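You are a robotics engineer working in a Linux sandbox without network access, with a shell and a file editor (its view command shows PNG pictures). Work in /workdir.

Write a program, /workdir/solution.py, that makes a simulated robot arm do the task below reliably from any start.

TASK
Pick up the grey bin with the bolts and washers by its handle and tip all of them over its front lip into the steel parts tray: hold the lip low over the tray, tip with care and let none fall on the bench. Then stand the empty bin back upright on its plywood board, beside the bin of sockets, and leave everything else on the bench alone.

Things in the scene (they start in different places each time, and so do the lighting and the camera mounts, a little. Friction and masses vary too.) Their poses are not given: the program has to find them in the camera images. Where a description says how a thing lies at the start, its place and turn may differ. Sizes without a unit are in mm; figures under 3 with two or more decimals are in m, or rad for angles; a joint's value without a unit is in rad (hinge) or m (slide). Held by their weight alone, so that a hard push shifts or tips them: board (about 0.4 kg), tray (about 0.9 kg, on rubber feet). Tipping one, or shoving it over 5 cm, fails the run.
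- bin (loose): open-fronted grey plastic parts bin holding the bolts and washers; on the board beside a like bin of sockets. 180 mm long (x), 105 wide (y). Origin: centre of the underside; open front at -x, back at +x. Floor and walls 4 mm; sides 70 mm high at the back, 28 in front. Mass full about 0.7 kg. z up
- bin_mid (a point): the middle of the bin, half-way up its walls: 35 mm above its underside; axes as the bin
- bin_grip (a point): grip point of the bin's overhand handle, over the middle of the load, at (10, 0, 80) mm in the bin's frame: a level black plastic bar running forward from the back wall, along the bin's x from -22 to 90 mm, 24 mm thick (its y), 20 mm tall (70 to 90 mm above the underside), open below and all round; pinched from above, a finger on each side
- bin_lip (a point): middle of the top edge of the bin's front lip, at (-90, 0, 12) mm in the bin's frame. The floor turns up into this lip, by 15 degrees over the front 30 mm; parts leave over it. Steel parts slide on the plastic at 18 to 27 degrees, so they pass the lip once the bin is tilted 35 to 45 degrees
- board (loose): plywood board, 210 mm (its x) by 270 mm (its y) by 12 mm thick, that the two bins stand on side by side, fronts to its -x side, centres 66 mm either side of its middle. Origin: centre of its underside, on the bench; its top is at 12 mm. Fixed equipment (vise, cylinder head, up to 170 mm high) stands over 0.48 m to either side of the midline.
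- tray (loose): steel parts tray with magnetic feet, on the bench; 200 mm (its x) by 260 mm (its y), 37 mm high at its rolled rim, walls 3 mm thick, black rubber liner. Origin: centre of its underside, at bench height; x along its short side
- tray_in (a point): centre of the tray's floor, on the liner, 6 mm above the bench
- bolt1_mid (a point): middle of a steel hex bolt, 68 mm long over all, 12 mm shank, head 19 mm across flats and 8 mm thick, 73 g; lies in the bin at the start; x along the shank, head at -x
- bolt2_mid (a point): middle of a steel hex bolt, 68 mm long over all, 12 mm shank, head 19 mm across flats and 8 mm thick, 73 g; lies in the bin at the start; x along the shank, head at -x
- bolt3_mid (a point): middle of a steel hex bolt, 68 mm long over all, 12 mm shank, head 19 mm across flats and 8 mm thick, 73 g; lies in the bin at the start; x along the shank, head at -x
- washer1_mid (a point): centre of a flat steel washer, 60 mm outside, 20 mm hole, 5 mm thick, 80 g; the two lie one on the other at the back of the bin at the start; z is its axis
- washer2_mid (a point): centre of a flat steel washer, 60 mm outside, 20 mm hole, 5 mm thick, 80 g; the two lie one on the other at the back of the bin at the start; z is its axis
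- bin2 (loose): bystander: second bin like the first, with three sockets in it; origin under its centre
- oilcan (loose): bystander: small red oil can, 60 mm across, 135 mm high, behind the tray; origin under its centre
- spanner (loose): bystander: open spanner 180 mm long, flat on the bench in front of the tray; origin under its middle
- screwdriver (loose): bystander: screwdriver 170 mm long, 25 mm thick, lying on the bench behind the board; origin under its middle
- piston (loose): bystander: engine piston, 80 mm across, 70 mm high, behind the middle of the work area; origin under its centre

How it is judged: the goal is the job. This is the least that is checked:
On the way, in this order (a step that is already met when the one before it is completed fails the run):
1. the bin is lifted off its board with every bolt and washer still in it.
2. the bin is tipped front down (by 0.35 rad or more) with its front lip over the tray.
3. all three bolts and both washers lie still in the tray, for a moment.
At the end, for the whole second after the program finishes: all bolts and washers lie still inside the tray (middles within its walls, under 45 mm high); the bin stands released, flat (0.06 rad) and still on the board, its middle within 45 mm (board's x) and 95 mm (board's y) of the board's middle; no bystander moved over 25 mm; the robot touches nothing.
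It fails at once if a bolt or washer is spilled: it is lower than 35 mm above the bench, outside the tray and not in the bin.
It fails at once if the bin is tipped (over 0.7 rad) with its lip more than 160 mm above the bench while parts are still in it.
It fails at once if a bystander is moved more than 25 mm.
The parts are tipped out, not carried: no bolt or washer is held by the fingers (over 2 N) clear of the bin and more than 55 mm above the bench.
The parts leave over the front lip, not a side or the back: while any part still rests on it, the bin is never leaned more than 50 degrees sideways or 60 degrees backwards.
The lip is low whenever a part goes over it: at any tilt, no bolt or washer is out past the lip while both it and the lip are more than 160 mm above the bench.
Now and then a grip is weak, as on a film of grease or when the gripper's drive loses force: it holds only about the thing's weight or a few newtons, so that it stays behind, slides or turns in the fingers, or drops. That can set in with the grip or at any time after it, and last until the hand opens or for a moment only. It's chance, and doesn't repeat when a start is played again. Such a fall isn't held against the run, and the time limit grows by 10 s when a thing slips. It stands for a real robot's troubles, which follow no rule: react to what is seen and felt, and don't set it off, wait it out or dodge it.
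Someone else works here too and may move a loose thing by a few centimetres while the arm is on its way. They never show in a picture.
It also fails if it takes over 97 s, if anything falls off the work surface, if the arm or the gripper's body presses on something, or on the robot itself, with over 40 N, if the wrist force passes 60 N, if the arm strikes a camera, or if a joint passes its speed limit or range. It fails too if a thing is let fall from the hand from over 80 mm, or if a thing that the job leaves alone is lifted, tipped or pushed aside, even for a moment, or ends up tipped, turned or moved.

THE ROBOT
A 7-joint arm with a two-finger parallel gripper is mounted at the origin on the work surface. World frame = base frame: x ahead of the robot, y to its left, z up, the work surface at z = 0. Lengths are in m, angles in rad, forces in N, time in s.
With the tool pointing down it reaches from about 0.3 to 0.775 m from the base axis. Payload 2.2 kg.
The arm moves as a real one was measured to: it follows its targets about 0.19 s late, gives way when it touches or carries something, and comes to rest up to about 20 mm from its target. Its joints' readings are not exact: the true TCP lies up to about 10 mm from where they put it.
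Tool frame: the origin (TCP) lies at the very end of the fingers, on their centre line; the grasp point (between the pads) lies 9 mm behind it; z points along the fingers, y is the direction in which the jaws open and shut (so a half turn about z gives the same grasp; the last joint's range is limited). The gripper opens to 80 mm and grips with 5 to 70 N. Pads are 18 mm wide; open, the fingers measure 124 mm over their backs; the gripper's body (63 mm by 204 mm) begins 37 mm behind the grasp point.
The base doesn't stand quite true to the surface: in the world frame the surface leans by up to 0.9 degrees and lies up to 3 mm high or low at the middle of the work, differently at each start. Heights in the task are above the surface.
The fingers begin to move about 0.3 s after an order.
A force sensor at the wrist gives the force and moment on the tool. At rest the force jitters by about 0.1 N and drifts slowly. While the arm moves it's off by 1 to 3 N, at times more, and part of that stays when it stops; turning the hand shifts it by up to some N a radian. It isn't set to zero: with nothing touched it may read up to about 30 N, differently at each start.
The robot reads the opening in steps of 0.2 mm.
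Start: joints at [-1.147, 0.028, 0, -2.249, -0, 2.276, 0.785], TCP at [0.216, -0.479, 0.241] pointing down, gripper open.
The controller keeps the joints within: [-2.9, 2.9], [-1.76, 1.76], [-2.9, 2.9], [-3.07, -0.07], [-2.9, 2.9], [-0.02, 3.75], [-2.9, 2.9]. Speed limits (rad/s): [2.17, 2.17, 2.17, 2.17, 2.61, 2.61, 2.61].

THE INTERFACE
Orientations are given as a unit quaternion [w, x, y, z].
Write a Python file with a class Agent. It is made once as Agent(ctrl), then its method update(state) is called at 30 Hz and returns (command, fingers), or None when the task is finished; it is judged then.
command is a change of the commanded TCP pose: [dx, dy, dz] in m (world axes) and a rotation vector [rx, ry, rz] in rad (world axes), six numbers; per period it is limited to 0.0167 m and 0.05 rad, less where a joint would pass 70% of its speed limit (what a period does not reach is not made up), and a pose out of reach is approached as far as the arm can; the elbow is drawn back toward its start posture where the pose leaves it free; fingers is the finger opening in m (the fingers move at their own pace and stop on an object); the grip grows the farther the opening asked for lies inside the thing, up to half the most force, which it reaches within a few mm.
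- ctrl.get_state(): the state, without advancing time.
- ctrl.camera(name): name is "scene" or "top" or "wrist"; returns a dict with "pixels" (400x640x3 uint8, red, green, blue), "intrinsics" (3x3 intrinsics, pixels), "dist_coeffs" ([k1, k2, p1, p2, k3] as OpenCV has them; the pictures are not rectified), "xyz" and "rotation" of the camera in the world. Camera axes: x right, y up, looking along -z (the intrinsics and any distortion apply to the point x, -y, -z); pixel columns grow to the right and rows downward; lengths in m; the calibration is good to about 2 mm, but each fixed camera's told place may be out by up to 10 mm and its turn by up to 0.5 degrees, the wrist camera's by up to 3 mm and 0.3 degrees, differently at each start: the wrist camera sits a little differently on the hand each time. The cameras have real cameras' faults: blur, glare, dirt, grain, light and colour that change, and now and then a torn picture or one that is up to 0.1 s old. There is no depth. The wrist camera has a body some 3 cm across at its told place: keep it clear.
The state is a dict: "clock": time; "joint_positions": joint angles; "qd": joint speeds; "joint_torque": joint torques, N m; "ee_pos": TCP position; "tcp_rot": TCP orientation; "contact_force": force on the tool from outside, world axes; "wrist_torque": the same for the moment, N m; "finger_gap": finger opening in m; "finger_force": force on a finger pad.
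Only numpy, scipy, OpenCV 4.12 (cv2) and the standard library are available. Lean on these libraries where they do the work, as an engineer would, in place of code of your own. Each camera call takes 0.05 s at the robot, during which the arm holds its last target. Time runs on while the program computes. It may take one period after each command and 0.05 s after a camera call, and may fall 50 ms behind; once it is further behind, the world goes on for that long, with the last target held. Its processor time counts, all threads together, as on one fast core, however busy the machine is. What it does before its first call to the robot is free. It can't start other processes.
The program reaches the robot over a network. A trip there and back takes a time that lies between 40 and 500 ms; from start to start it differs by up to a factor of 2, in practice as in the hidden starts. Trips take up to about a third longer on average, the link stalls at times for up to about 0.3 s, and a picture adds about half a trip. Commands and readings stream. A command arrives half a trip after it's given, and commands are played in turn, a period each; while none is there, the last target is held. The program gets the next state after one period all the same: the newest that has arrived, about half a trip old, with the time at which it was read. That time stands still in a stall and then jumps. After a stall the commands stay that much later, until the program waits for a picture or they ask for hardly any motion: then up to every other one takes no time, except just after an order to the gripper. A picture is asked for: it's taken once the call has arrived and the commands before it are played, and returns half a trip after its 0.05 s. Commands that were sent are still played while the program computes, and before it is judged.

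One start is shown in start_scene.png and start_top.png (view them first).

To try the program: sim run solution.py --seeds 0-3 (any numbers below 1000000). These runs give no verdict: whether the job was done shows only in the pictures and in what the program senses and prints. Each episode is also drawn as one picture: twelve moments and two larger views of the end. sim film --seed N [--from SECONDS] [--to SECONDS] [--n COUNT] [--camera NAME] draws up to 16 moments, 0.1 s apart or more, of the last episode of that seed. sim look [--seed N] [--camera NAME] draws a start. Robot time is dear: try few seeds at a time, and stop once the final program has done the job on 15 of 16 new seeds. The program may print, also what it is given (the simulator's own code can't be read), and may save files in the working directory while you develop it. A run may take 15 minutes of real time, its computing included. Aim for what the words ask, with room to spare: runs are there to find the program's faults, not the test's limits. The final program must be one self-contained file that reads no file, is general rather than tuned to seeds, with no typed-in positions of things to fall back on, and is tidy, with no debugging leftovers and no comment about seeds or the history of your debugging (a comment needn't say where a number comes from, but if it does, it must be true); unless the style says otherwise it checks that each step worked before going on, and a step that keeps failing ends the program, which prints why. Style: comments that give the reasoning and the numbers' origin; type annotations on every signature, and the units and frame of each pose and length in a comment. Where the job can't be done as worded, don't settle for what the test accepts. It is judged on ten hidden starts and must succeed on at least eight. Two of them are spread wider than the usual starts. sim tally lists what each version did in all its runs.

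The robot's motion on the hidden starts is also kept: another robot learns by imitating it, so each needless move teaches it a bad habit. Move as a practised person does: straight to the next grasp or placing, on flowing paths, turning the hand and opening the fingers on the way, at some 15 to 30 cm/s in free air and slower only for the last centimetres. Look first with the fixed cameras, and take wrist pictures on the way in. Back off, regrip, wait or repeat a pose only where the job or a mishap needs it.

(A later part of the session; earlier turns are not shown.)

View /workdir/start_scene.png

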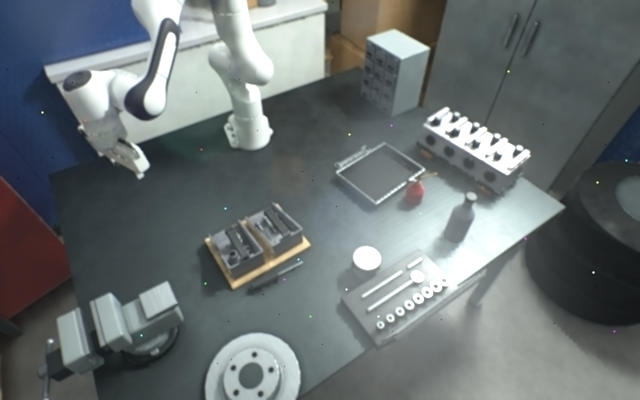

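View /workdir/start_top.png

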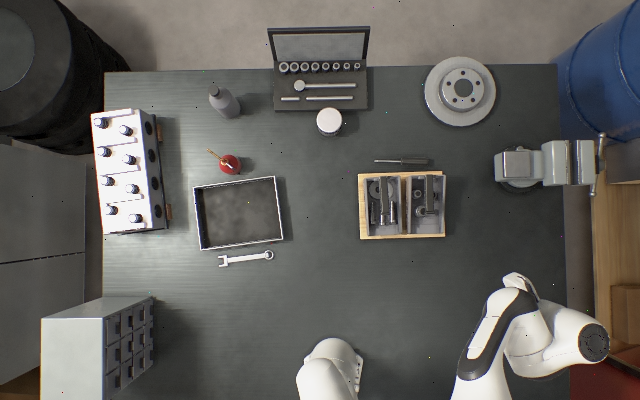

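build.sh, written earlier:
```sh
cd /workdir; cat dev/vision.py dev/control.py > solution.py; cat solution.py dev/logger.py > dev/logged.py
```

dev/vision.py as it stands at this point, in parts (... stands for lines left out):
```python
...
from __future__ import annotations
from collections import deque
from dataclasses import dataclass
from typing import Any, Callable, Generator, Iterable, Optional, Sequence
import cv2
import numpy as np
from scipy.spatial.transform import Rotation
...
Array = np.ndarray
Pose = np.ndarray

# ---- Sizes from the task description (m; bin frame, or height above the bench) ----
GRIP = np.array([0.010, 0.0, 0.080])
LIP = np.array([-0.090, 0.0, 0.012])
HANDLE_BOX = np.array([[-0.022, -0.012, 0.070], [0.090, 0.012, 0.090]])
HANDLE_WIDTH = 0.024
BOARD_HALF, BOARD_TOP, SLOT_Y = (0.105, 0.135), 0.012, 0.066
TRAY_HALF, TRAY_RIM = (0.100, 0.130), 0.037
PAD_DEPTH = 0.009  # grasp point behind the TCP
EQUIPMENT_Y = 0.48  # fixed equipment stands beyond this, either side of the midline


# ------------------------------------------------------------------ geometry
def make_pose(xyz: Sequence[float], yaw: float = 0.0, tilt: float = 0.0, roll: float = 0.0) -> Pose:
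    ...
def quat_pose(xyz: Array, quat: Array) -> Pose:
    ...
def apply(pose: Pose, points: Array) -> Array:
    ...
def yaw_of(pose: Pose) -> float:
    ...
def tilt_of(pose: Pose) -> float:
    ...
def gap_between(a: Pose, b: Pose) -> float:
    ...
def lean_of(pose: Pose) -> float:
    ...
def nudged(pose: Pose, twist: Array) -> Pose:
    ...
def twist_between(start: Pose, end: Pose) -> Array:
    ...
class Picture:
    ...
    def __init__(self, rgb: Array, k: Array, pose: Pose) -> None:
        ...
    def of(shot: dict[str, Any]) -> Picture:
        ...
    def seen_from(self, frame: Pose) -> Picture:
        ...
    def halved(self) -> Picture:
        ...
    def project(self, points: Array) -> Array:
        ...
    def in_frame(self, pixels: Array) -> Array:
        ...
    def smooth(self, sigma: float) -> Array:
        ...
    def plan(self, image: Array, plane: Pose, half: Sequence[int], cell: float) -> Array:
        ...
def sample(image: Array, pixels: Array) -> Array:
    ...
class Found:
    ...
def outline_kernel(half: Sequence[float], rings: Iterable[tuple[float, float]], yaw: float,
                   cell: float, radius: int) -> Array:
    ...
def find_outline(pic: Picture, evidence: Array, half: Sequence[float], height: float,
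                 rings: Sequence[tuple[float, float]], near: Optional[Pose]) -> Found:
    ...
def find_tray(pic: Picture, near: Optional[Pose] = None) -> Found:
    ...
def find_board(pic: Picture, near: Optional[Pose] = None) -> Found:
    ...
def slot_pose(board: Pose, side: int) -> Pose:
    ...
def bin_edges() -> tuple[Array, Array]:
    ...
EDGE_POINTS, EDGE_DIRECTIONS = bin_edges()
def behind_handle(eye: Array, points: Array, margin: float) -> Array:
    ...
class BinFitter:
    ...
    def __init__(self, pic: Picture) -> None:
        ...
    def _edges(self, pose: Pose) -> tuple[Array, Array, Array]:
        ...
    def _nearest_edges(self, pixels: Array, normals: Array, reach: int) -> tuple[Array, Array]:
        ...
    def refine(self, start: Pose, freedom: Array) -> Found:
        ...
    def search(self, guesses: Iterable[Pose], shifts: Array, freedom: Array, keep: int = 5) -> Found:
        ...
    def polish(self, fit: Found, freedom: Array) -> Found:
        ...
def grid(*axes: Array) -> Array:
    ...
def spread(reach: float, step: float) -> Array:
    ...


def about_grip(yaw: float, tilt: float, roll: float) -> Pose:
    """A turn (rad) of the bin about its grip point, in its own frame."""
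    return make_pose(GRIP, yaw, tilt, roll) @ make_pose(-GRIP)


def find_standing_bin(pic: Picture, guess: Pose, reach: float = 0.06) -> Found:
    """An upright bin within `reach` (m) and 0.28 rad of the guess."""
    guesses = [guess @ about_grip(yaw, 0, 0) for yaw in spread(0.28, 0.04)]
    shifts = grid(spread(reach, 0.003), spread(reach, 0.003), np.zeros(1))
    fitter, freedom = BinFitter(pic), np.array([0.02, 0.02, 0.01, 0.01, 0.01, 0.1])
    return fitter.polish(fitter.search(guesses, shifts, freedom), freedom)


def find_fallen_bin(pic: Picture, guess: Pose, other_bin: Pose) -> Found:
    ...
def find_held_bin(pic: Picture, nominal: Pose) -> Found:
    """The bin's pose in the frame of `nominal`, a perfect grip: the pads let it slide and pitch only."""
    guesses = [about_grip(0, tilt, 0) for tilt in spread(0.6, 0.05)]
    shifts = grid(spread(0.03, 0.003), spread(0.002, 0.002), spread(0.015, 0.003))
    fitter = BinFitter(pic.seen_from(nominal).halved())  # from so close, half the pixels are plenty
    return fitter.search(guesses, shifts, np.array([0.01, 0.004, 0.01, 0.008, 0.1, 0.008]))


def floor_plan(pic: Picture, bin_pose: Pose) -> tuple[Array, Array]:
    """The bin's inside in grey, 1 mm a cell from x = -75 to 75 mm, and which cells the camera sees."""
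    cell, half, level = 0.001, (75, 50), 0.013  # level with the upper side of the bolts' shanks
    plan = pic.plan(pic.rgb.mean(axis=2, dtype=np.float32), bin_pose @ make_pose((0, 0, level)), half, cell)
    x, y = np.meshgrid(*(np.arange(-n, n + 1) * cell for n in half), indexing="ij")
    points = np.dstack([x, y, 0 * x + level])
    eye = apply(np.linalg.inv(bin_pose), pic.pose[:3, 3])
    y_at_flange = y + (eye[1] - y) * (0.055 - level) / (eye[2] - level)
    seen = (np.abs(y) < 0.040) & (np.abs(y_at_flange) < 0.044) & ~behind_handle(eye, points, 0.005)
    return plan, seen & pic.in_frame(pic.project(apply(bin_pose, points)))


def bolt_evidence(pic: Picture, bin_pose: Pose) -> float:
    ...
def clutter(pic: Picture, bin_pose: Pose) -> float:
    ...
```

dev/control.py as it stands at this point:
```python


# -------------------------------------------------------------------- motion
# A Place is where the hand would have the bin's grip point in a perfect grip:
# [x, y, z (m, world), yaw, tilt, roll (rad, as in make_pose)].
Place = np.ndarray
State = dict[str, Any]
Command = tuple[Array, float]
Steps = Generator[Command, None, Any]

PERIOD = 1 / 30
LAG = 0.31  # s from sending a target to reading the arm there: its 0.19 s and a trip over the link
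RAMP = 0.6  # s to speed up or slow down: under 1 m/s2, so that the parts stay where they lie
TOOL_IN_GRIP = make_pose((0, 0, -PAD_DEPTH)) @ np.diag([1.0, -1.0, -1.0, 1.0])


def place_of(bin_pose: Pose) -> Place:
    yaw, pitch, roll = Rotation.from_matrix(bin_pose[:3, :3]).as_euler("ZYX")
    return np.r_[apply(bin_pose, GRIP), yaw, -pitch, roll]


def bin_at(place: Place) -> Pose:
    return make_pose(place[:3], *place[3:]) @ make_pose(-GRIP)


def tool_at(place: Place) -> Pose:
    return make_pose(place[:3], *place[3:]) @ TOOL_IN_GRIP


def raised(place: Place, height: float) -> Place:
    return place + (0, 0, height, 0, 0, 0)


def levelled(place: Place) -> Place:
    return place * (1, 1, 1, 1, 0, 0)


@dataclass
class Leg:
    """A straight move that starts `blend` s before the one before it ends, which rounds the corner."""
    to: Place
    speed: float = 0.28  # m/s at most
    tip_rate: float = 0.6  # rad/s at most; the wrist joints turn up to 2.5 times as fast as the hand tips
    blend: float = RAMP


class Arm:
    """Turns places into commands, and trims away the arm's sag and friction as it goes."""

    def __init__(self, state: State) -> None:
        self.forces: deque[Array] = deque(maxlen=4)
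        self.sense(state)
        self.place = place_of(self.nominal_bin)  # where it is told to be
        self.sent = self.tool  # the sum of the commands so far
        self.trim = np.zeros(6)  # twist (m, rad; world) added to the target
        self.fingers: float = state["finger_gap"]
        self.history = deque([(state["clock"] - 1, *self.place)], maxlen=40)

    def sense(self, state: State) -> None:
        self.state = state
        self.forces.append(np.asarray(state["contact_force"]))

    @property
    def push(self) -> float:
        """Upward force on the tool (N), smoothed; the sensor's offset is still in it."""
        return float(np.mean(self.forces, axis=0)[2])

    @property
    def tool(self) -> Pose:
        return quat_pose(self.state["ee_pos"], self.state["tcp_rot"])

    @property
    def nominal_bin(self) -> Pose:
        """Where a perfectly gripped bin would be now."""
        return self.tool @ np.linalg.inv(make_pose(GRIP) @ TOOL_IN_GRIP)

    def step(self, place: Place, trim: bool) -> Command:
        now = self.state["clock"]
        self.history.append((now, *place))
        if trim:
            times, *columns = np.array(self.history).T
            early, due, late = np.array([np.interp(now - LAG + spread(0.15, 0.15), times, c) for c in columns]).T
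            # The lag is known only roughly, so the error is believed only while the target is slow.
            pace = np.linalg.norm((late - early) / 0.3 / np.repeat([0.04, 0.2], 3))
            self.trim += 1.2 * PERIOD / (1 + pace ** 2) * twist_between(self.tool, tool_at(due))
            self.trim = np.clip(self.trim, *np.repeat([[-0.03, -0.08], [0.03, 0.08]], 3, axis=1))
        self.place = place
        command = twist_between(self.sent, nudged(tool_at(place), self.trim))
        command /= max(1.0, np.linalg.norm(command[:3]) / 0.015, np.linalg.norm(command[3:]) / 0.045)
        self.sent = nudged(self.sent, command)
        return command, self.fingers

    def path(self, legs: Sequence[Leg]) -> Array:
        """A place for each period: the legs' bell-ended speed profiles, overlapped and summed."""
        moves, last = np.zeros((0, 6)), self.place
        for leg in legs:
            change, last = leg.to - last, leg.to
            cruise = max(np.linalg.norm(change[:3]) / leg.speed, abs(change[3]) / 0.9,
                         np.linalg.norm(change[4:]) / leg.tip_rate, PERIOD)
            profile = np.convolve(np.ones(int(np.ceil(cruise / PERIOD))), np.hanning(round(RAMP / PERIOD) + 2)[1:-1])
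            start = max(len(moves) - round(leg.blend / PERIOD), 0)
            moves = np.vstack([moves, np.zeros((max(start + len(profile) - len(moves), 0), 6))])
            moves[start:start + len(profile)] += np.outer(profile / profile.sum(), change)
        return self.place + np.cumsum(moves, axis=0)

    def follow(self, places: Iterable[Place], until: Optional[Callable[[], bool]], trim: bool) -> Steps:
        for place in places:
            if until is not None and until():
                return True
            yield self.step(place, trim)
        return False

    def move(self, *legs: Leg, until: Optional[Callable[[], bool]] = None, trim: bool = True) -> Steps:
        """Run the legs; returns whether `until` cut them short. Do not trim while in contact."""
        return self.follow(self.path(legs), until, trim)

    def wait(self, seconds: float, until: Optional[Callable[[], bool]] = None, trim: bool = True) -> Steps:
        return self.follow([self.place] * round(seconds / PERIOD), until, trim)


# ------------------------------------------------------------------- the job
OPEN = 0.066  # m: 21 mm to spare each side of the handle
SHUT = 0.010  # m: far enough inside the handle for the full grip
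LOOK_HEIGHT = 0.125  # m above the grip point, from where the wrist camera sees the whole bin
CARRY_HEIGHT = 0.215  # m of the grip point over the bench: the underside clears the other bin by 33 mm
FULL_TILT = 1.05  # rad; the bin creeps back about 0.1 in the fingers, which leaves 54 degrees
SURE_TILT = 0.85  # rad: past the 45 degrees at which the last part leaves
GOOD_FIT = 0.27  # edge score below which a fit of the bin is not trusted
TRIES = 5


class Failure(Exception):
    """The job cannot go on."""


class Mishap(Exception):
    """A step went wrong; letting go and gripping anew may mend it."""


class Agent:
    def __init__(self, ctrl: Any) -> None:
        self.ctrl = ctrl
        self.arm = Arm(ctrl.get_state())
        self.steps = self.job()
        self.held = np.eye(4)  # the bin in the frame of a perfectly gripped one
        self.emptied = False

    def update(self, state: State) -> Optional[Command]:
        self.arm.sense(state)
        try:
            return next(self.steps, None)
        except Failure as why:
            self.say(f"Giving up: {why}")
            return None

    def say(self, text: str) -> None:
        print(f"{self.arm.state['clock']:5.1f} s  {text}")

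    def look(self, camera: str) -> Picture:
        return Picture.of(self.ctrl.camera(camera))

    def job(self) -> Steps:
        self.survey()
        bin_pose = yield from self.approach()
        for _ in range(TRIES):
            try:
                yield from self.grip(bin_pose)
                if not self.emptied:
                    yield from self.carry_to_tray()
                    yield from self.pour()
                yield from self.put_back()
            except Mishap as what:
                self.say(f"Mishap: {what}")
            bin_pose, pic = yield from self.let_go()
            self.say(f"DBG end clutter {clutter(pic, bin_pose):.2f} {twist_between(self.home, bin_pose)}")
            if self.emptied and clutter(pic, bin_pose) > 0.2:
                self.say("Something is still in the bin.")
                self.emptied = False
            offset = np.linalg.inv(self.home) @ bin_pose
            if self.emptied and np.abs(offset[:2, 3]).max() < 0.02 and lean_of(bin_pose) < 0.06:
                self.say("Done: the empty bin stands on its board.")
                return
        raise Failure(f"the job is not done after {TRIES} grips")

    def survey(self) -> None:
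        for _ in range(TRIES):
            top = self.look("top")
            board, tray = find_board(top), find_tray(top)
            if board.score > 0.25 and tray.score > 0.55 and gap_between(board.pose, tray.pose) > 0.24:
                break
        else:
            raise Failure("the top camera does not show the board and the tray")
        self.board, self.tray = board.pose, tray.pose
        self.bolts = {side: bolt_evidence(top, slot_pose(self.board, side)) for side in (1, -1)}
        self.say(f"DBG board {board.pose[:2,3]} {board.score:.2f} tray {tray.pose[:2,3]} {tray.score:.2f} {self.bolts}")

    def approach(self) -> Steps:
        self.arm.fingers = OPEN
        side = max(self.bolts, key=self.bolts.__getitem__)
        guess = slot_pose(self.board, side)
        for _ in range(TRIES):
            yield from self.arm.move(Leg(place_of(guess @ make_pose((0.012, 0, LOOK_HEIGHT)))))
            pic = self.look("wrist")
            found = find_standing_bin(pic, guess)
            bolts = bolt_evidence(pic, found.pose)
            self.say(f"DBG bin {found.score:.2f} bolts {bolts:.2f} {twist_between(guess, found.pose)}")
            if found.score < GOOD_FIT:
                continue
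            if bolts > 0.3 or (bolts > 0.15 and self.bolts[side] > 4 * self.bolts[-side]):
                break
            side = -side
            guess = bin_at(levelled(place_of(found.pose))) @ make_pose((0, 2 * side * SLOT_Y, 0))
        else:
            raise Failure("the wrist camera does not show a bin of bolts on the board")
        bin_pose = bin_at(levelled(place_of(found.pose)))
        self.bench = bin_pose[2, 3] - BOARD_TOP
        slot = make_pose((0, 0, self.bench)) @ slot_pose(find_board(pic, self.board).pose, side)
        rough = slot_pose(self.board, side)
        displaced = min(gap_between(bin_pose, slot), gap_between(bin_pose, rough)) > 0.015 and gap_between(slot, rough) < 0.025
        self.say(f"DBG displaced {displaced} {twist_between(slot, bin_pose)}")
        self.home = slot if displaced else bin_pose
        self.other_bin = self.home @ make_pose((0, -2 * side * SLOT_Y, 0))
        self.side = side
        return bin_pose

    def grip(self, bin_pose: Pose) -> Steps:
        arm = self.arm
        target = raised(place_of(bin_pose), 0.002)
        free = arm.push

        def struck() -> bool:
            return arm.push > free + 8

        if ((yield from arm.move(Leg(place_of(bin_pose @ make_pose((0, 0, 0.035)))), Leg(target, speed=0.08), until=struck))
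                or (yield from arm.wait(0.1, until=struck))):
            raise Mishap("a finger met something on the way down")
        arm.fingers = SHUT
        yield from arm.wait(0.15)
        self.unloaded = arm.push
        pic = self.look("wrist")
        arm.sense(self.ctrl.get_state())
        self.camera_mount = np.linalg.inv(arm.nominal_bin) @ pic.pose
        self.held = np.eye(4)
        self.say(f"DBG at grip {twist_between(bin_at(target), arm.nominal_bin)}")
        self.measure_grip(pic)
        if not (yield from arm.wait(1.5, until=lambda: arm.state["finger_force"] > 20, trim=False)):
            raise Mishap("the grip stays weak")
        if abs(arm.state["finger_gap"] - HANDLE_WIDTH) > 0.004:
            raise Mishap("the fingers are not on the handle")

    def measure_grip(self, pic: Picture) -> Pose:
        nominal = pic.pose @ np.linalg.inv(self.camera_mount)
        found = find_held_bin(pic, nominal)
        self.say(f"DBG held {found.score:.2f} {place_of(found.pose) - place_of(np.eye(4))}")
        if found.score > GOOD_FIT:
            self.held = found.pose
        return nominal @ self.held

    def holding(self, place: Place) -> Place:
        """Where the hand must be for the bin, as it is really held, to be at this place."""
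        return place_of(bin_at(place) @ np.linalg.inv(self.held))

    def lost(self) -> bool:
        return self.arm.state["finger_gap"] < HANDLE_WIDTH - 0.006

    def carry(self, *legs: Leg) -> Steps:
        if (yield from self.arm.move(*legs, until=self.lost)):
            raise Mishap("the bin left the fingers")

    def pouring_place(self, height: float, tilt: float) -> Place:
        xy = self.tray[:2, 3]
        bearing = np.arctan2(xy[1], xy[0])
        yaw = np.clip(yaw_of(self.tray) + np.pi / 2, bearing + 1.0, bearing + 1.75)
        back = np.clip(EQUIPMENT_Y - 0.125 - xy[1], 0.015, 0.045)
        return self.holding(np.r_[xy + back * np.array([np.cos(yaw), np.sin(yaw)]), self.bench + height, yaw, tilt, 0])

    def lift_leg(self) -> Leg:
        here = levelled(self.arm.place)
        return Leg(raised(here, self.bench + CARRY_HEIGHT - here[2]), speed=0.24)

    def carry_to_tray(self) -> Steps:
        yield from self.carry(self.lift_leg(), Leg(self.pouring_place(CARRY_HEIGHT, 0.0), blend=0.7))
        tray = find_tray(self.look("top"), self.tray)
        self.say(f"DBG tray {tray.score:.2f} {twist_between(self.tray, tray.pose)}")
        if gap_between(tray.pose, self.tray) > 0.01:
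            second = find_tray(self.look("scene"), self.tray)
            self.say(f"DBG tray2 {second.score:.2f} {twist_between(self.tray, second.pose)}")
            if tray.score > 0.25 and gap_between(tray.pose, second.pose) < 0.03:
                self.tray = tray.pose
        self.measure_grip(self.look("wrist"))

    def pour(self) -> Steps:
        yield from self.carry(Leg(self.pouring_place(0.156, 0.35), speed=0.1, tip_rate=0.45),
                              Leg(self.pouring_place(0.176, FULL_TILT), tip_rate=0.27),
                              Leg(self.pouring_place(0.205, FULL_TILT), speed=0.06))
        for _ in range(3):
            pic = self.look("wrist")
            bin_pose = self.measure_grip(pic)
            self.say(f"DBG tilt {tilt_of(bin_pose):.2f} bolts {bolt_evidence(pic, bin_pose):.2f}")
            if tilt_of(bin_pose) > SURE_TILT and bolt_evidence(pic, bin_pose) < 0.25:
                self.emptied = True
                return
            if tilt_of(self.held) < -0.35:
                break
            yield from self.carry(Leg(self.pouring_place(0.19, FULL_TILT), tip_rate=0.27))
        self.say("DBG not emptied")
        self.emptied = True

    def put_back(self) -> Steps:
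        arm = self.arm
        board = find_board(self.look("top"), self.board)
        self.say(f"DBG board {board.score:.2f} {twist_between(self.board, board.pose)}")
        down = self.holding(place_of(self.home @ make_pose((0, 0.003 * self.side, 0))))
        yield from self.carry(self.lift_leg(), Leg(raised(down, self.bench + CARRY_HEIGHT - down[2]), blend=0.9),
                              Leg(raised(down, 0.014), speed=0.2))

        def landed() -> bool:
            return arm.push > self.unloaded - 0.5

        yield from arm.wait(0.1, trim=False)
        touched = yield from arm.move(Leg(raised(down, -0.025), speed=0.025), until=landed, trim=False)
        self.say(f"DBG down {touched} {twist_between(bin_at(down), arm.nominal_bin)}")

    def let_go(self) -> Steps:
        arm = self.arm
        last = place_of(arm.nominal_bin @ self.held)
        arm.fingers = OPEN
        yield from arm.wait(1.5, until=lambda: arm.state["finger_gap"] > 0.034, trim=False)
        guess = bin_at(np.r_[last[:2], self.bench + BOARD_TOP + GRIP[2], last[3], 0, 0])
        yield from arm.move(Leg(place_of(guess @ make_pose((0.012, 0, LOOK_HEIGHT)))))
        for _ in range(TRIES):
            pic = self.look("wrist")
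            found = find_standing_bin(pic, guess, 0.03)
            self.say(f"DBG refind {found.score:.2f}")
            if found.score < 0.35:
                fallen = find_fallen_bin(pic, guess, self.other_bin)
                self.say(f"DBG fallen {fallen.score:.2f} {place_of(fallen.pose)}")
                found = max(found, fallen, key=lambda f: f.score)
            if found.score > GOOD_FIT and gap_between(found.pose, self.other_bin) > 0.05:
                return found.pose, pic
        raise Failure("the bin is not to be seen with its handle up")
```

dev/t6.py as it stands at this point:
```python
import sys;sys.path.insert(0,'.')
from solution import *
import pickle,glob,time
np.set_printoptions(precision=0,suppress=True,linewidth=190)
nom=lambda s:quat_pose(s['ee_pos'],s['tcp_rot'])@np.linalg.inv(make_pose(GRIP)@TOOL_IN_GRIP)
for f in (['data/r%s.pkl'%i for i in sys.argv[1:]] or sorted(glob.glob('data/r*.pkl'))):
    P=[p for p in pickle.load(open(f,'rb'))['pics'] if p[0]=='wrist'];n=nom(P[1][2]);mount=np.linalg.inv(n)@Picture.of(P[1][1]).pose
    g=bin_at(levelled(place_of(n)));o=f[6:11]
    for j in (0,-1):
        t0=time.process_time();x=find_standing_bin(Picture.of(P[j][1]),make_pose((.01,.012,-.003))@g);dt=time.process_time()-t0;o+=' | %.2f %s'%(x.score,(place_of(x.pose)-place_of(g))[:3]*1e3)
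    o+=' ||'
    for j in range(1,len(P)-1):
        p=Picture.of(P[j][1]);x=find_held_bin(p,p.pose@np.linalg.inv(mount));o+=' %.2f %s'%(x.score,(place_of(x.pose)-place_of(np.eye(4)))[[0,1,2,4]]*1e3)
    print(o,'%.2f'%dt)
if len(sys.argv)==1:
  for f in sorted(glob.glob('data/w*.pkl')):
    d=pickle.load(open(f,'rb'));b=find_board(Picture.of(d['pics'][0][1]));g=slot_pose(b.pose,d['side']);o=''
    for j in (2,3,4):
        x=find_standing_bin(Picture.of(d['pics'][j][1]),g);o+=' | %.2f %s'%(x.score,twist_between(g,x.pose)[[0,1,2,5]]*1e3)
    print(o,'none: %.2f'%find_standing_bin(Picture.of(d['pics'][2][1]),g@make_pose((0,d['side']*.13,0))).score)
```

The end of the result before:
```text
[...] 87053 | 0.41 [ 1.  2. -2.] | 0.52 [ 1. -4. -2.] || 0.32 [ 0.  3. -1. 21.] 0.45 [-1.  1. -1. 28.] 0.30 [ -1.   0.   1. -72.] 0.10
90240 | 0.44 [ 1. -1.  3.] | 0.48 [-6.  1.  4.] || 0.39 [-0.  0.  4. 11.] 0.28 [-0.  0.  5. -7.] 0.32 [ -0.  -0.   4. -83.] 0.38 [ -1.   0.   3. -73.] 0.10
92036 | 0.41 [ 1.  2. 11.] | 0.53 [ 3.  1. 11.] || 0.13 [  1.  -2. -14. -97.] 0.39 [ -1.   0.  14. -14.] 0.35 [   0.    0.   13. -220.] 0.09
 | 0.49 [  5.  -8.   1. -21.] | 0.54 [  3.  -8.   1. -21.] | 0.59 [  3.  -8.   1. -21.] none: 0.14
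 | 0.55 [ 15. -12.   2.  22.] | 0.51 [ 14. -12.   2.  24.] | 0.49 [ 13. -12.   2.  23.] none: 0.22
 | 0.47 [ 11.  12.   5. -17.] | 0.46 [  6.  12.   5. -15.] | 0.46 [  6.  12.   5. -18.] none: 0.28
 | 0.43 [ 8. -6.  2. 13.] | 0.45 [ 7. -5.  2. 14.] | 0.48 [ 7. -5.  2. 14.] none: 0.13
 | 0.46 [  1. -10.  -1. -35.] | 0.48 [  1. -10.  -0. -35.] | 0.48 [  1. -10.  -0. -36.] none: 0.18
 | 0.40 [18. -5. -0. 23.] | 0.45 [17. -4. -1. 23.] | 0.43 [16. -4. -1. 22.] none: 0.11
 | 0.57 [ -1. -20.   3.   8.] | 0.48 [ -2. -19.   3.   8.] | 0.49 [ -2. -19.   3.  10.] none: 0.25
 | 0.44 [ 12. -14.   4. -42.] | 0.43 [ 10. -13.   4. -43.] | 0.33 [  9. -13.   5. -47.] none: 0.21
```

```bash
cd /workdir; python3 - <<'E'
s=open('dev/vision.py').read()
a=s.index('    guesses = [about_grip(0, tilt, 0)');b=s.index('def floor_plan')
s=s[:a]+'''    guesses = [about_grip(0, tilt, 0) for tilt in np.arange(-1.2, 0.61, 0.06)]
    shifts = grid(spread(0.027, 0.003), spread(0.003, 0.003), spread(0.015, 0.003))
    freedom = np.array([0.01, 0.004, 0.01, 0.008, 0.1, 0.008])
    half = pic.seen_from(nominal).halved()  # from so close, fewer pixels are plenty
    rough = BinFitter(half.halved()).search(guesses, shifts, freedom).pose
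    shifts = grid(spread(0.006, 0.001), spread(0.003, 0.001), spread(0.006, 0.0015))
    return BinFitter(half).search([rough @ about_grip(0, tilt, 0) for tilt in spread(0.12, 0.03)], shifts, freedom)


'''+s[b:]
s=s.replace("def find_standing_bin(pic: Picture, guess: Pose, reach: float = 0.06)","def find_standing_bin(pic: Picture, guess: Pose, reach: float)")
open('dev/vision.py','w').write(s)

c=open('dev/control.py').read()
c=c.replace('''LAG = 0.31  # s from sending a target to reading the arm there: its 0.19 s and a trip over the link
''','')
a=c.index('class Arm:');b=c.index('    def path(')
c=c[:a]+'''class Arm:
    """Turns places into commands, and trims away the arm's sag and friction as it goes."""

    def __init__(self, state: State) -> None:
        self.state = state
        self.fresh = True  # false while a stalled link repeats an old state
        self.forces = deque([np.asarray(state["contact_force"])], maxlen=45)
        self.place = place_of(self.nominal_bin)  # where it is told to be
        self.recent = deque([self.place] * 24, maxlen=24)  # 0.8 s: the arm's lag, a trip and a stall
        self.sent = self.tool  # the sum of the commands so far
        self.trim = np.zeros(6)  # twist (m, rad; world) to add to the target
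        self.eased_trim = np.zeros(6)
        self.fingers: float = state["finger_gap"]  # m, as ordered

    def sense(self, state: State) -> None:
        self.fresh = state["clock"] > self.state["clock"]
        self.state = state
        self.forces.append(np.asarray(state["contact_force"]))

    def force(self, periods: int = 3) -> Array:
        """Median force on the tool (N, world) of late. The sensor has an offset: use differences only."""
        return np.median(list(self.forces)[-periods:], axis=0)

    @property
    def tool(self) -> Pose:
        return quat_pose(self.state["ee_pos"], self.state["tcp_rot"])

    @property
    def nominal_bin(self) -> Pose:
        """Where a perfectly gripped bin would be now."""
        return self.tool @ np.linalg.inv(make_pose(GRIP) @ TOOL_IN_GRIP)

    def learn_trim(self) -> None:
        """Integrate the error to the nearest recent target, so that mere lateness counts for nothing."""
        recent = np.array(self.recent)
        lever = np.repeat([1.0, 0.2], 3)  # m per m, and m per rad: the length of the hand
        nearest = int(np.linalg.norm((recent - place_of(self.nominal_bin)) * lever, axis=1).argmin())
        speed = np.linalg.norm(np.gradient(recent, PERIOD, axis=0)[nearest] * lever)
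        error = np.clip(twist_between(self.tool, tool_at(recent[nearest])), -0.008 / lever, 0.008 / lever)
        gain = 1.2 / (1 + (speed / 0.08) ** 2)  # 1/s; less at speed, where the arm cuts corners
        self.trim = np.clip(self.trim + gain * PERIOD * error, -0.03, 0.03)

    def step(self, place: Place, trim: bool) -> Command:
        self.place = place
        self.recent.append(place)
        if trim and self.fresh:
            self.learn_trim()
        self.eased_trim += 0.2 * (self.trim - self.eased_trim)
        command = twist_between(self.sent, nudged(tool_at(place), self.eased_trim))
        # Stay under the controller's limits per period: what it cuts off is lost.
        command /= max(1.0, np.linalg.norm(command[:3]) / 0.015, np.linalg.norm(command[3:]) / 0.045)
        self.sent = nudged(self.sent, command)
        return command, self.fingers

'''+c[b:]
c=c[:c.index('# ------------------------------------------------------------------- the job')]+'''# ------------------------------------------------------------------- the job
OPEN = 0.066  # m: 21 mm to spare each side of the handle
SHUT = 0.010  # m: far enough inside the handle for the full grip, which reads 35 N
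FIRM = 20.0  # N on a pad
SAG_FULL, SAG_EMPTY = 0.009, 0.004  # m the arm gives under the bin, as seen in its readings
LOOK_FROM = make_pose((0.012, 0, 0.125))  # bin frame: the hand this far off shows the wrist camera the whole bin
CARRY_HEIGHT = 0.215  # m, grip point over the bench: the underside clears the other bin by 33 mm
FULL_TILT = 1.05  # rad; the bin creeps back by some 0.1 in the fingers, which leaves 54 degrees
SURE_TILT = 0.85  # rad: past the 45 degrees at which the last part leaves
GOOD_FIT, FAIR_FIT = 0.30, 0.20  # edge scores; in trial pictures a bin got 0.3 to 0.6 and no bin 0.1 to 0.3
TRIES = 5


class Failure(Exception):
    """The job cannot go on."""


class Mishap(Exception):
    """A step went wrong; setting the bin down and gripping anew may mend it."""


class Agent:
    """Runs the job as a generator that yields one command each period."""

    board: Pose  # as the top camera saw it at the start
    tray: Pose  # best estimate
    tray_views: dict[str, Found]  # as each fixed camera saw it at the start, with that camera's own error
    bolts_from_top: dict[int, float]  # bolt_evidence for each side of the board
    side: int  # the half of the board that the bin belongs on
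    home: Pose  # where the bin is to stand at the end
    bench: float  # m, world z of the bench as the arm reads it
    camera_mount: Pose  # the wrist camera in the frame of a perfectly gripped bin
    unloaded_trim: Array  # the arm's trim at the last grip

    def __init__(self, ctrl: Any) -> None:
        self.ctrl = ctrl
        self.arm = Arm(ctrl.get_state())
        self.held = np.eye(4)  # the bin in the frame of a perfectly gripped one
        self.lifted = False
        self.emptied = False
        self.steps = self.job()

    def update(self, state: State) -> Optional[Command]:
        self.arm.sense(state)
        try:
            return next(self.steps, None)
        except Failure as why:
            self.say(f"Giving up: {why}.")
            return None

    def say(self, text: str) -> None:
        print(f"{self.arm.state['clock']:5.1f} s  {text}")

    def look(self, camera: str) -> Picture:
        return Picture.of(self.ctrl.camera(camera))

    def job(self) -> Steps:
        self.survey()
        bin_pose = yield from self.approach()
        for _ in range(TRIES):
            try:
                yield from self.grip(bin_pose)
                if not self.emptied:
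                    yield from self.carry_to_tray()
                    yield from self.pour()
                yield from self.stand(self.home, self.check_grip)
            except Mishap as what:
                self.say(f"Mishap: {what}.")
                yield from self.rescue()
            bin_pose, pic = yield from self.let_go()
            self.say(f"DBG end clutter {clutter(pic, bin_pose):.2f} {twist_between(self.home, bin_pose)}")
            if self.emptied and clutter(pic, bin_pose) > 0.2:  # in trials: empty up to 0.08, full from 0.23
                self.say("Something is still in the bin.")
                self.emptied = False
            if self.emptied and gap_between(bin_pose, self.home) < 0.02 and lean_of(bin_pose) < 0.06:
                self.say("Done: the empty bin stands on its board.")
                return
        raise Failure(f"the job is not done after {TRIES} grips")

    # ---- finding things ----
    def survey(self) -> None:
        """Find the board, the tray and the likelier bin with the fixed cameras."""
        for _ in range(TRIES):
            top = self.look("top")
            board, tray = find_board(top), find_tray(top)
            if board.score > 0.25 and tray.score > 0.55 and gap_between(board.pose, tray.pose) > 0.24:
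                break
        else:
            raise Failure("the top camera does not show the board and the tray")
        self.board = board.pose
        self.tray_views = {"top": tray, "scene": find_tray(self.look("scene"), tray.pose)}
        self.bolts_from_top = {side: bolt_evidence(top, slot_pose(self.board, side)) for side in (1, -1)}
        self.say(f"DBG board {board.pose[:2,3]} {board.score:.2f} tray {tray.pose[:2,3]} {tray.score:.2f} {np.array(list(self.bolts_from_top.values()))}")

    def approach(self) -> Steps:
        """Move over the bin of bolts and return its pose, as measured by the wrist camera."""
        self.arm.fingers = OPEN
        self.side = max(self.bolts_from_top, key=self.bolts_from_top.__getitem__)
        guess, reach = slot_pose(self.board, self.side), 0.06
        yield from self.arm.move(Leg(place_of(guess @ LOOK_FROM)))
        for _ in range(TRIES):
            pic = self.look("wrist")
            found = find_standing_bin(pic, guess, reach)
            bin_pose, bolts = bin_at(levelled(place_of(found.pose))), bolt_evidence(pic, found.pose)
            self.say(f"DBG bin {found.score:.2f} bolts {bolts:.2f} {twist_between(guess, found.pose)}")
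            if found.score < (FAIR_FIT if bolts > 0.35 else GOOD_FIT):
                reach = 0.10  # a bad picture, or the bin was moved
                continue
            if bolts < 0.35:  # in trials sockets got up to 0.26 and bolts mostly over 0.5, so compare the bins
                others = {way: find_standing_bin(pic, bin_pose @ make_pose((0, 2 * way * SLOT_Y, 0)), 0.03)
                          for way in (1, -1)}
                way = max(others, key=lambda key: others[key].score)
                odds = ((bolts + 0.03) / (bolt_evidence(pic, others[way].pose) + 0.03)
                        * (self.bolts_from_top[-way] + 0.03) / (self.bolts_from_top[way] + 0.03))
                self.say(f"DBG odds {odds:.2f} {way} {others[way].score:.2f}")
                if odds < 1 and others[way].score > FAIR_FIT:
                    self.side, guess = way, bin_at(levelled(place_of(others[way].pose)))
                    yield from self.arm.move(Leg(place_of(guess @ LOOK_FROM)))
                    continue
            self.lay_out(pic, bin_pose)
            return bin_pose
        raise Failure("the wrist camera does not show a bin of bolts on the board")

    def lay_out(self, pic: Picture, bin_pose: Pose) -> None:
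        """Fix the bench's height, the bin's home and the tray's place from the wrist camera's view."""
        self.bench = bin_pose[2, 3] - BOARD_TOP
        # The bin goes back where it stood, unless both cameras say that it was out of its place.
        rough = slot_pose(self.board, self.side)
        slot = make_pose((0, 0, self.bench)) @ slot_pose(find_board(pic, self.board).pose, self.side)
        displaced = gap_between(slot, rough) < 0.025 and all(gap_between(bin_pose, s) > 0.02 for s in (slot, rough))
        self.home = (slot if displaced else bin_pose) @ make_pose((0, 0.003 * self.side, 0))  # a little from its neighbour
        # A fixed camera can be 20 mm out. The top camera's error shows at the bin, unless that was
        # moved, so take the median of three opinions.
        top, scene = (self.tray_views[name].pose for name in ("top", "scene"))
        corrected = top[:2, 3] + self.home[:2, 3] - rough[:2, 3]
        self.tray = make_pose((*np.median([top[:2, 3], scene[:2, 3], corrected], axis=0), 0), yaw_of(top))
        self.say(f"DBG displaced {displaced} {twist_between(slot, bin_pose)[:2]} tray {(self.tray - top)[:2, 3]} scene {(scene - top)[:2, 3]}")

    def recheck_tray(self) -> None:
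        """Follow the tray if it was moved. The arm hides much of it from above, less from the side."""
        shifts = []
        for name in ("top", "scene"):
            before = self.tray_views[name]
            now = find_tray(self.look(name), before.pose)
            shifts.append(twist_between(before.pose, now.pose))
            self.say(f"DBG tray {name} {now.score:.2f} {shifts[-1]}")
            if np.linalg.norm(shifts[-1][:2]) < 0.012:
                return
        if now.score > 0.6 * before.score or np.linalg.norm((shifts[0] - shifts[1])[:2]) < 0.015:
            self.say("The tray was moved.")
            self.tray = nudged(self.tray, shifts[1])
            for view in self.tray_views.values():
                view.pose = nudged(view.pose, shifts[1])

    def recheck_board(self) -> None:
        """Follow the board if it was moved after the wrist camera saw the bin on it."""
        top = find_board(self.look("top"), self.board)
        self.say(f"DBG board {top.score:.2f} {twist_between(self.board, top.pose)}")
        if top.score > 0.5 and gap_between(top.pose, self.board) > 0.01:
            self.say("The board was moved.")
            scene = find_board(self.look("scene"), top.pose)
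            slots = [slot_pose(view.pose, self.side) for view in (top, scene)]
            self.home = min(self.home, top.pose @ np.linalg.inv(self.board) @ self.home,
                            key=lambda home: sum(gap_between(home, slot) ** 2 for slot in slots))
            self.board = top.pose

    # ---- holding the bin ----
    def grip(self, bin_pose: Pose) -> Steps:
        """Come down over the handle along the bin's own z, and pinch it."""
        arm, free = self.arm, self.arm.force(10)

        def struck() -> bool:
            return bool(np.linalg.norm(arm.force() - free) > 9)

        self.held = np.eye(4)
        legs = Leg(place_of(bin_pose @ make_pose((0, 0, 0.03))), speed=0.2), Leg(place_of(bin_pose), speed=0.08)
        if (yield from arm.move(*legs, until=struck)) or (yield from arm.wait(0.1, until=struck)):
            raise Mishap("a finger met something on the way down")
        arm.fingers = SHUT
        yield from arm.wait(0.15)
        pic = self.look("wrist")  # costs no time: the fingers are only starting to close
        arm.sense(self.ctrl.get_state())
        self.camera_mount = np.linalg.inv(arm.nominal_bin) @ pic.pose
        found = find_standing_bin(pic.halved(), bin_pose, 0.03)
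        miss = apply(np.linalg.inv(arm.nominal_bin) @ found.pose, GRIP) - GRIP
        self.say(f"DBG at grip {twist_between(bin_pose, arm.nominal_bin)} fit {found.score:.2f} miss {miss}")
        if found.score > GOOD_FIT and abs(miss[0]) > 0.018:  # sideways, the fingers centre it themselves
            raise Mishap("the bin has moved")
        if not (yield from arm.wait(1.2, until=lambda: arm.state["finger_force"] > FIRM, trim=False)):
            raise Mishap("the grip stays weak")
        if abs(arm.state["finger_gap"] - HANDLE_WIDTH) > 0.004:
            raise Mishap("the fingers are not on the handle")
        self.unloaded_trim = arm.trim
        arm.trim = raised(arm.trim, SAG_EMPTY if self.emptied else SAG_FULL)
        self.lifted = True

    def measure_grip(self) -> tuple[Pose, Picture]:
        """Look how the bin sits in the fingers; returns its pose and the picture."""
        for _ in range(2):
            pic = self.look("wrist")
            nominal = pic.pose @ np.linalg.inv(self.camera_mount)
            found = find_held_bin(pic, nominal)
            self.say(f"DBG held {found.score:.2f} {place_of(found.pose) - place_of(np.eye(4))}")
            if found.score > (FAIR_FIT if lean_of(found.pose) < 0.15 and abs(found.pose[2, 3]) < 0.006 else GOOD_FIT):
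                self.held = found.pose
                break
        return nominal @ self.held, pic

    def check_seat(self) -> None:
        if abs(tilt_of(self.held)) > 0.35:
            raise Mishap("the bin has turned in the fingers")
        if apply(self.held, GRIP)[2] < GRIP[2] - PAD_DEPTH:
            raise Mishap("the handle has slid to the fingertips")

    def check_held(self) -> None:
        if self.arm.state["finger_gap"] < HANDLE_WIDTH - 0.006:
            self.lifted = False
            raise Mishap("the bin has left the fingers")

    def check_grip(self) -> None:
        self.check_held()
        if self.arm.state["finger_force"] < FIRM / 2:
            raise Mishap("the grip has gone weak")

    def carry(self, *legs: Leg) -> Steps:
        """Move with the bin, watching the grip and the wrist force."""
        before = self.arm.force(10)

        def watch() -> bool:
            self.check_grip()
            return bool(np.linalg.norm(self.arm.force() - before) > 22)  # three times the bin's weight

        if (yield from self.arm.move(*legs, until=watch)):
            raise Mishap("the bin has met something")

    def holding(self, bin_pose: Pose) -> Place:
        """Where the hand must be for the bin, as it is really held, to have this pose."""
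        return place_of(bin_pose @ np.linalg.inv(self.held))

    def level_at(self, height: float) -> Place:
        """The bin level, straight above or below where it is, its grip point `height` m over the bench."""
        here = levelled(place_of(bin_at(self.arm.place) @ self.held))
        return self.holding(bin_at(raised(here, self.bench + height - here[2])))

    # ---- pouring ----
    def over_tray(self, lip_height: float, tilt: float) -> Place:
        """The bin tipped by `tilt` (rad) with its lip `lip_height` m over the bench, above the tray.

        It tips about its handle, which draws the lip from just before the tray's middle back over
        bare liner: the parts have about 0.11 m to run and cannot pile up under it.
        """
        centre = self.tray[:2, 3]
        bearing = np.arctan2(centre[1], centre[0])
        # Under 1.0 rad from the bearing, joints 5 and 7 must race; over 1.75, the arm runs out of reach.
        yaw = np.clip(yaw_of(self.tray) + np.pi / 2, bearing + 1.0, bearing + 1.75)
        back = np.clip(EQUIPMENT_Y - 0.125 - centre[1], 0.015, 0.045)  # the bin's back swings 0.113 m past the grip
        height = self.bench + lip_height + apply(make_pose((0, 0, 0), 0, tilt), GRIP - LIP)[2]
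        return self.holding(bin_at(np.r_[centre + back * np.array([np.cos(yaw), np.sin(yaw)]), height, yaw, tilt, 0]))

    def carry_to_tray(self) -> Steps:
        yield from self.carry(Leg(self.level_at(CARRY_HEIGHT), speed=0.24),
                              Leg(self.over_tray(CARRY_HEIGHT - GRIP[2] + LIP[2], 0.0), blend=0.7))
        self.recheck_tray()
        self.measure_grip()
        self.check_seat()

    def pour(self) -> Steps:
        """Tip briskly up to where parts may start to slide (18 degrees), then slowly.

        With the lip some 30 mm over the liner, a bolt's head lands while its shank is still on the
        lip, so that it is laid down. The last rise lets go of whatever leans on the lip.
        """
        yield from self.carry(Leg(self.over_tray(0.046, 0.32), speed=0.14, tip_rate=0.45),
                              Leg(self.over_tray(0.035, 0.50), tip_rate=0.25),
                              Leg(self.over_tray(0.035, 0.75), tip_rate=0.25),
                              Leg(self.over_tray(0.050, FULL_TILT), tip_rate=0.35),
                              Leg(self.over_tray(0.085, FULL_TILT), speed=0.07))
        for last in (False, True):
            bin_pose, pic = self.measure_grip()
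            self.say(f"DBG tilt {tilt_of(bin_pose):.2f} bolts {bolt_evidence(pic, bin_pose):.2f}")
            if tilt_of(bin_pose) > SURE_TILT and bolt_evidence(pic, bin_pose) < 0.25:
                break
            self.check_seat()
            if last:
                raise Mishap("the bin does not empty")
            yield from self.carry(Leg(self.over_tray(0.07, FULL_TILT), tip_rate=0.25))
            yield from self.arm.wait(0.5)
        self.emptied = True
        self.arm.trim = raised(self.unloaded_trim, SAG_EMPTY)
        self.recheck_board()

    # ---- setting down ----
    def stand(self, spot: Pose, check: Callable[[], None]) -> Steps:
        """Bring the bin to the spot and lower it until the wrist feels it stand."""
        arm, down = self.arm, self.holding(spot)
        near = gap_between(bin_at(arm.place) @ self.held, spot) < 0.015
        height = arm.place[2] - self.bench if near else CARRY_HEIGHT
        above = raised(down, self.bench + height - down[2])

        def bumped() -> bool:
            check()
            return bool(arm.force()[2] > arm.force(45)[2] + 9)

        def landed() -> bool:
            return bool(arm.force()[2] > hanging + 2.8)  # nearly the empty bin's weight

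        route = [Leg(above)] if near else [Leg(self.level_at(height)), Leg(above, blend=0.9)]
        route += [Leg(raised(down, 0.012), speed=0.2), Leg(raised(down, -0.025), speed=0.025)]
        places = arm.path(route)
        creep = np.flatnonzero(places[:, 2] > down[2] + 0.004).max(initial=0)  # the arm is 0.3 s behind, so still aloft
        if (yield from arm.follow(places[:creep], bumped, trim=True)):
            raise Mishap("the bin has met something")
        hanging = arm.force(45)[2]
        touched = yield from arm.follow(places[creep:], landed, trim=True)
        self.say(f"DBG down {touched} {twist_between(bin_at(down), arm.nominal_bin)}")
        self.lifted = False

    def rescue(self) -> Steps:
        """After a mishap, stand a bin that is still in the fingers in the nearest safe place."""
        if not self.lifted:
            return
        bin_pose, _ = self.measure_grip()
        in_tray = make_pose((*self.tray[:2, 3], self.bench + TRAY_FLOOR), yaw_of(self.tray) + np.pi / 2)
        spot = self.home if self.emptied else min(self.home, in_tray, key=lambda s: gap_between(s, bin_pose))
        try:
            yield from self.stand(spot, self.check_held)
        except Mishap as what:
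            self.say(f"Mishap: {what}.")
        self.lifted = False

    def let_go(self) -> Steps:
        """Open, rise, and look for the bin below; returns its pose and the picture."""
        arm = self.arm
        last = levelled(place_of(arm.nominal_bin @ self.held))
        guess = bin_at(raised(last, self.bench + BOARD_TOP + GRIP[2] - last[2]))
        neighbour = self.home @ make_pose((0, -2 * self.side * SLOT_Y, 0))
        arm.fingers = OPEN
        yield from arm.wait(1.5, until=lambda: arm.state["finger_gap"] > HANDLE_WIDTH + 0.008, trim=False)
        arm.trim = self.unloaded_trim
        yield from arm.move(Leg(place_of(guess @ LOOK_FROM)))
        for attempt in range(TRIES):
            pic = self.look("wrist")
            found = find_standing_bin(pic, guess, 0.03)
            self.say(f"DBG refind {found.score:.2f}")
            if found.score > FAIR_FIT and gap_between(found.pose, self.home) < 0.012:
                return found.pose, pic
            fallen = find_fallen_bin(pic, guess, neighbour)
            self.say(f"DBG fallen {fallen.score:.2f} {place_of(fallen.pose)}")
            found = max(found, fallen, key=lambda fit: fit.score)
            if found.score > GOOD_FIT and gap_between(found.pose, neighbour) > 0.05:
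                return found.pose, pic
            if attempt == 0:  # it may have bounced out of view
                yield from arm.move(Leg(raised(arm.place, 0.08)))
        raise Failure("the bin is not to be seen with its handle up")
'''
c=c.replace("    unloaded_trim: Array  # the arm's trim at the last grip\n","").replace("        self.lifted = False\n        self.emptied = False\n        self.steps","        self.unloaded_trim = np.zeros(6)  # the arm's trim at the last grip\n        self.lifted = False\n        self.emptied = False\n        self.steps")
open('dev/control.py','w').write(c)
s=open('dev/vision.py').read().replace("TRAY_HALF, TRAY_RIM = (0.100, 0.130), 0.037","TRAY_HALF, TRAY_RIM, TRAY_FLOOR = (0.100, 0.130), 0.037, 0.006");open('dev/vision.py','w').write(s)
E
sh dev/build.sh; sed -i 's/-.003))@g)/-.003))@g,.06)/; s/if len(sys.argv)==1:/if 0:/' dev/t6.py; sed -i "s/    o+=' ||'/    x=find_standing_bin(Picture.of(P[1][1]).halved(),make_pose((.006,.004,-.002))@g,.03);o+=' | %.2f %s ||'%(x.score,(place_of(x.pose)-place_of(g))[:3]*1e3)/; s/range(1,len(P)-1)/range(2,len(P)-1)/; s/p=Picture.of(P\[j\]\[1\]);x=find_held/t0=time.process_time();p=Picture.of(P[j][1]);x=find_held/; s/print(o,'%.2f'%dt)/print(o,'%.2f %.2f'%(dt,time.process_time()-t0))/" dev/t6.py; OMP_NUM_THREADS=1 python3 dev/t6.py
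```

```text
28623 | 0.33 [-0.  0.  2.] | 0.44 [-5.  2.  3.] | 0.28 [-1. -0.  3.] || 0.34 [ -0.  -1.   4. -18.] 0.31 [ -1.  -0.   3. -74.] 0.40 [ -1.  -0.   2. -54.] 0.14 0.06
40939 | 0.52 [-2.  1.  3.] | 0.45 [-11.   1.   3.] | 0.55 [-4.  2.  5.] || 0.43 [-4.  3.  5. 15.] 0.37 [  -3.    2.    5. -122.] 0.56 [  -4.    2.    5. -117.] 0.12 0.06
44728 | 0.34 [1. 5. 4.] | 0.41 [-4.  5.  5.] | 0.26 [-0.  7.  5.] || 0.38 [-2.  0.  6.  5.] 0.33 [-2.  0.  5. 12.] 0.14 0.06
51647 | 0.44 [1. 5. 9.] | 0.49 [ 0. -3. 10.] | 0.19 [ 6.  4. -2.] || 0.30 [-2. -1. 11. 28.] 0.36 [  -1.   -1.   11. -122.] 0.12 0.06
58567 | 0.43 [ 2.  2. -2.] | 0.40 [ 3. -2. -1.] | 0.24 [-0.  3. -1.] || 0.42 [-1.  3. -2. 45.] 0.43 [ -1.   3.  -1. -12.] 0.15 0.06
69655 | 0.50 [-0.  0. -2.] | 0.60 [-3. -2. -1.] | 0.39 [-1.  3. -5.] || 0.49 [-1. -0. -1.  9.] 0.43 [ -1.   1.  -1. -30.] 0.12 0.06
76271 | 0.60 [ 1. -0. -3.] | 0.58 [-1.  0. -3.] | 0.43 [ 0.  1. -2.] || 0.36 [ 0.  1. -2.  1.] 0.36 [  0.   2.  -3. -54.] 0.14 0.07
84522 | 0.45 [ 1. -0. -1.] | 0.52 [-2.  4. -2.] | 0.48 [ 0.  1. -1.] || 0.45 [ 0.  0. -1.  0.] 0.50 [  0.   1.  -2. -13.] 0.15 0.06
86305 | 0.46 [-2.  0.  4.] | 0.40 [-10.   2.   4.] | 0.24 [-3. -6. -2.] || 0.47 [-3.  1.  4. 46.] 0.42 [ -4.   0.   4. -57.] 0.42 [ -3.   0.   5. -82.] 0.12 0.07
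87053 | 0.41 [ 1.  2. -2.] | 0.52 [ 1. -4. -2.] | 0.32 [ 0.  3. -1.] || 0.46 [-1.  1. -1. 30.] 0.34 [ -2.   5.   5. -36.] 0.15 0.07
90240 | 0.44 [ 1. -1.  3.] | 0.48 [-6.  1.  4.] | 0.38 [-1.  1.  4.] || 0.28 [-0.  0.  5. -6.] 0.32 [ -0.  -0.   4. -76.] 0.39 [ -1.   0.   3. -74.] 0.13 0.07
92036 | 0.41 [ 1.  2. 11.] | 0.53 [ 3.  1. 11.] | 0.08 [ 9.  9. -3.] || 0.40 [ -1.   0.  14. -15.] 0.35 [   0.    0.   13. -220.] 0.12 0.07
```

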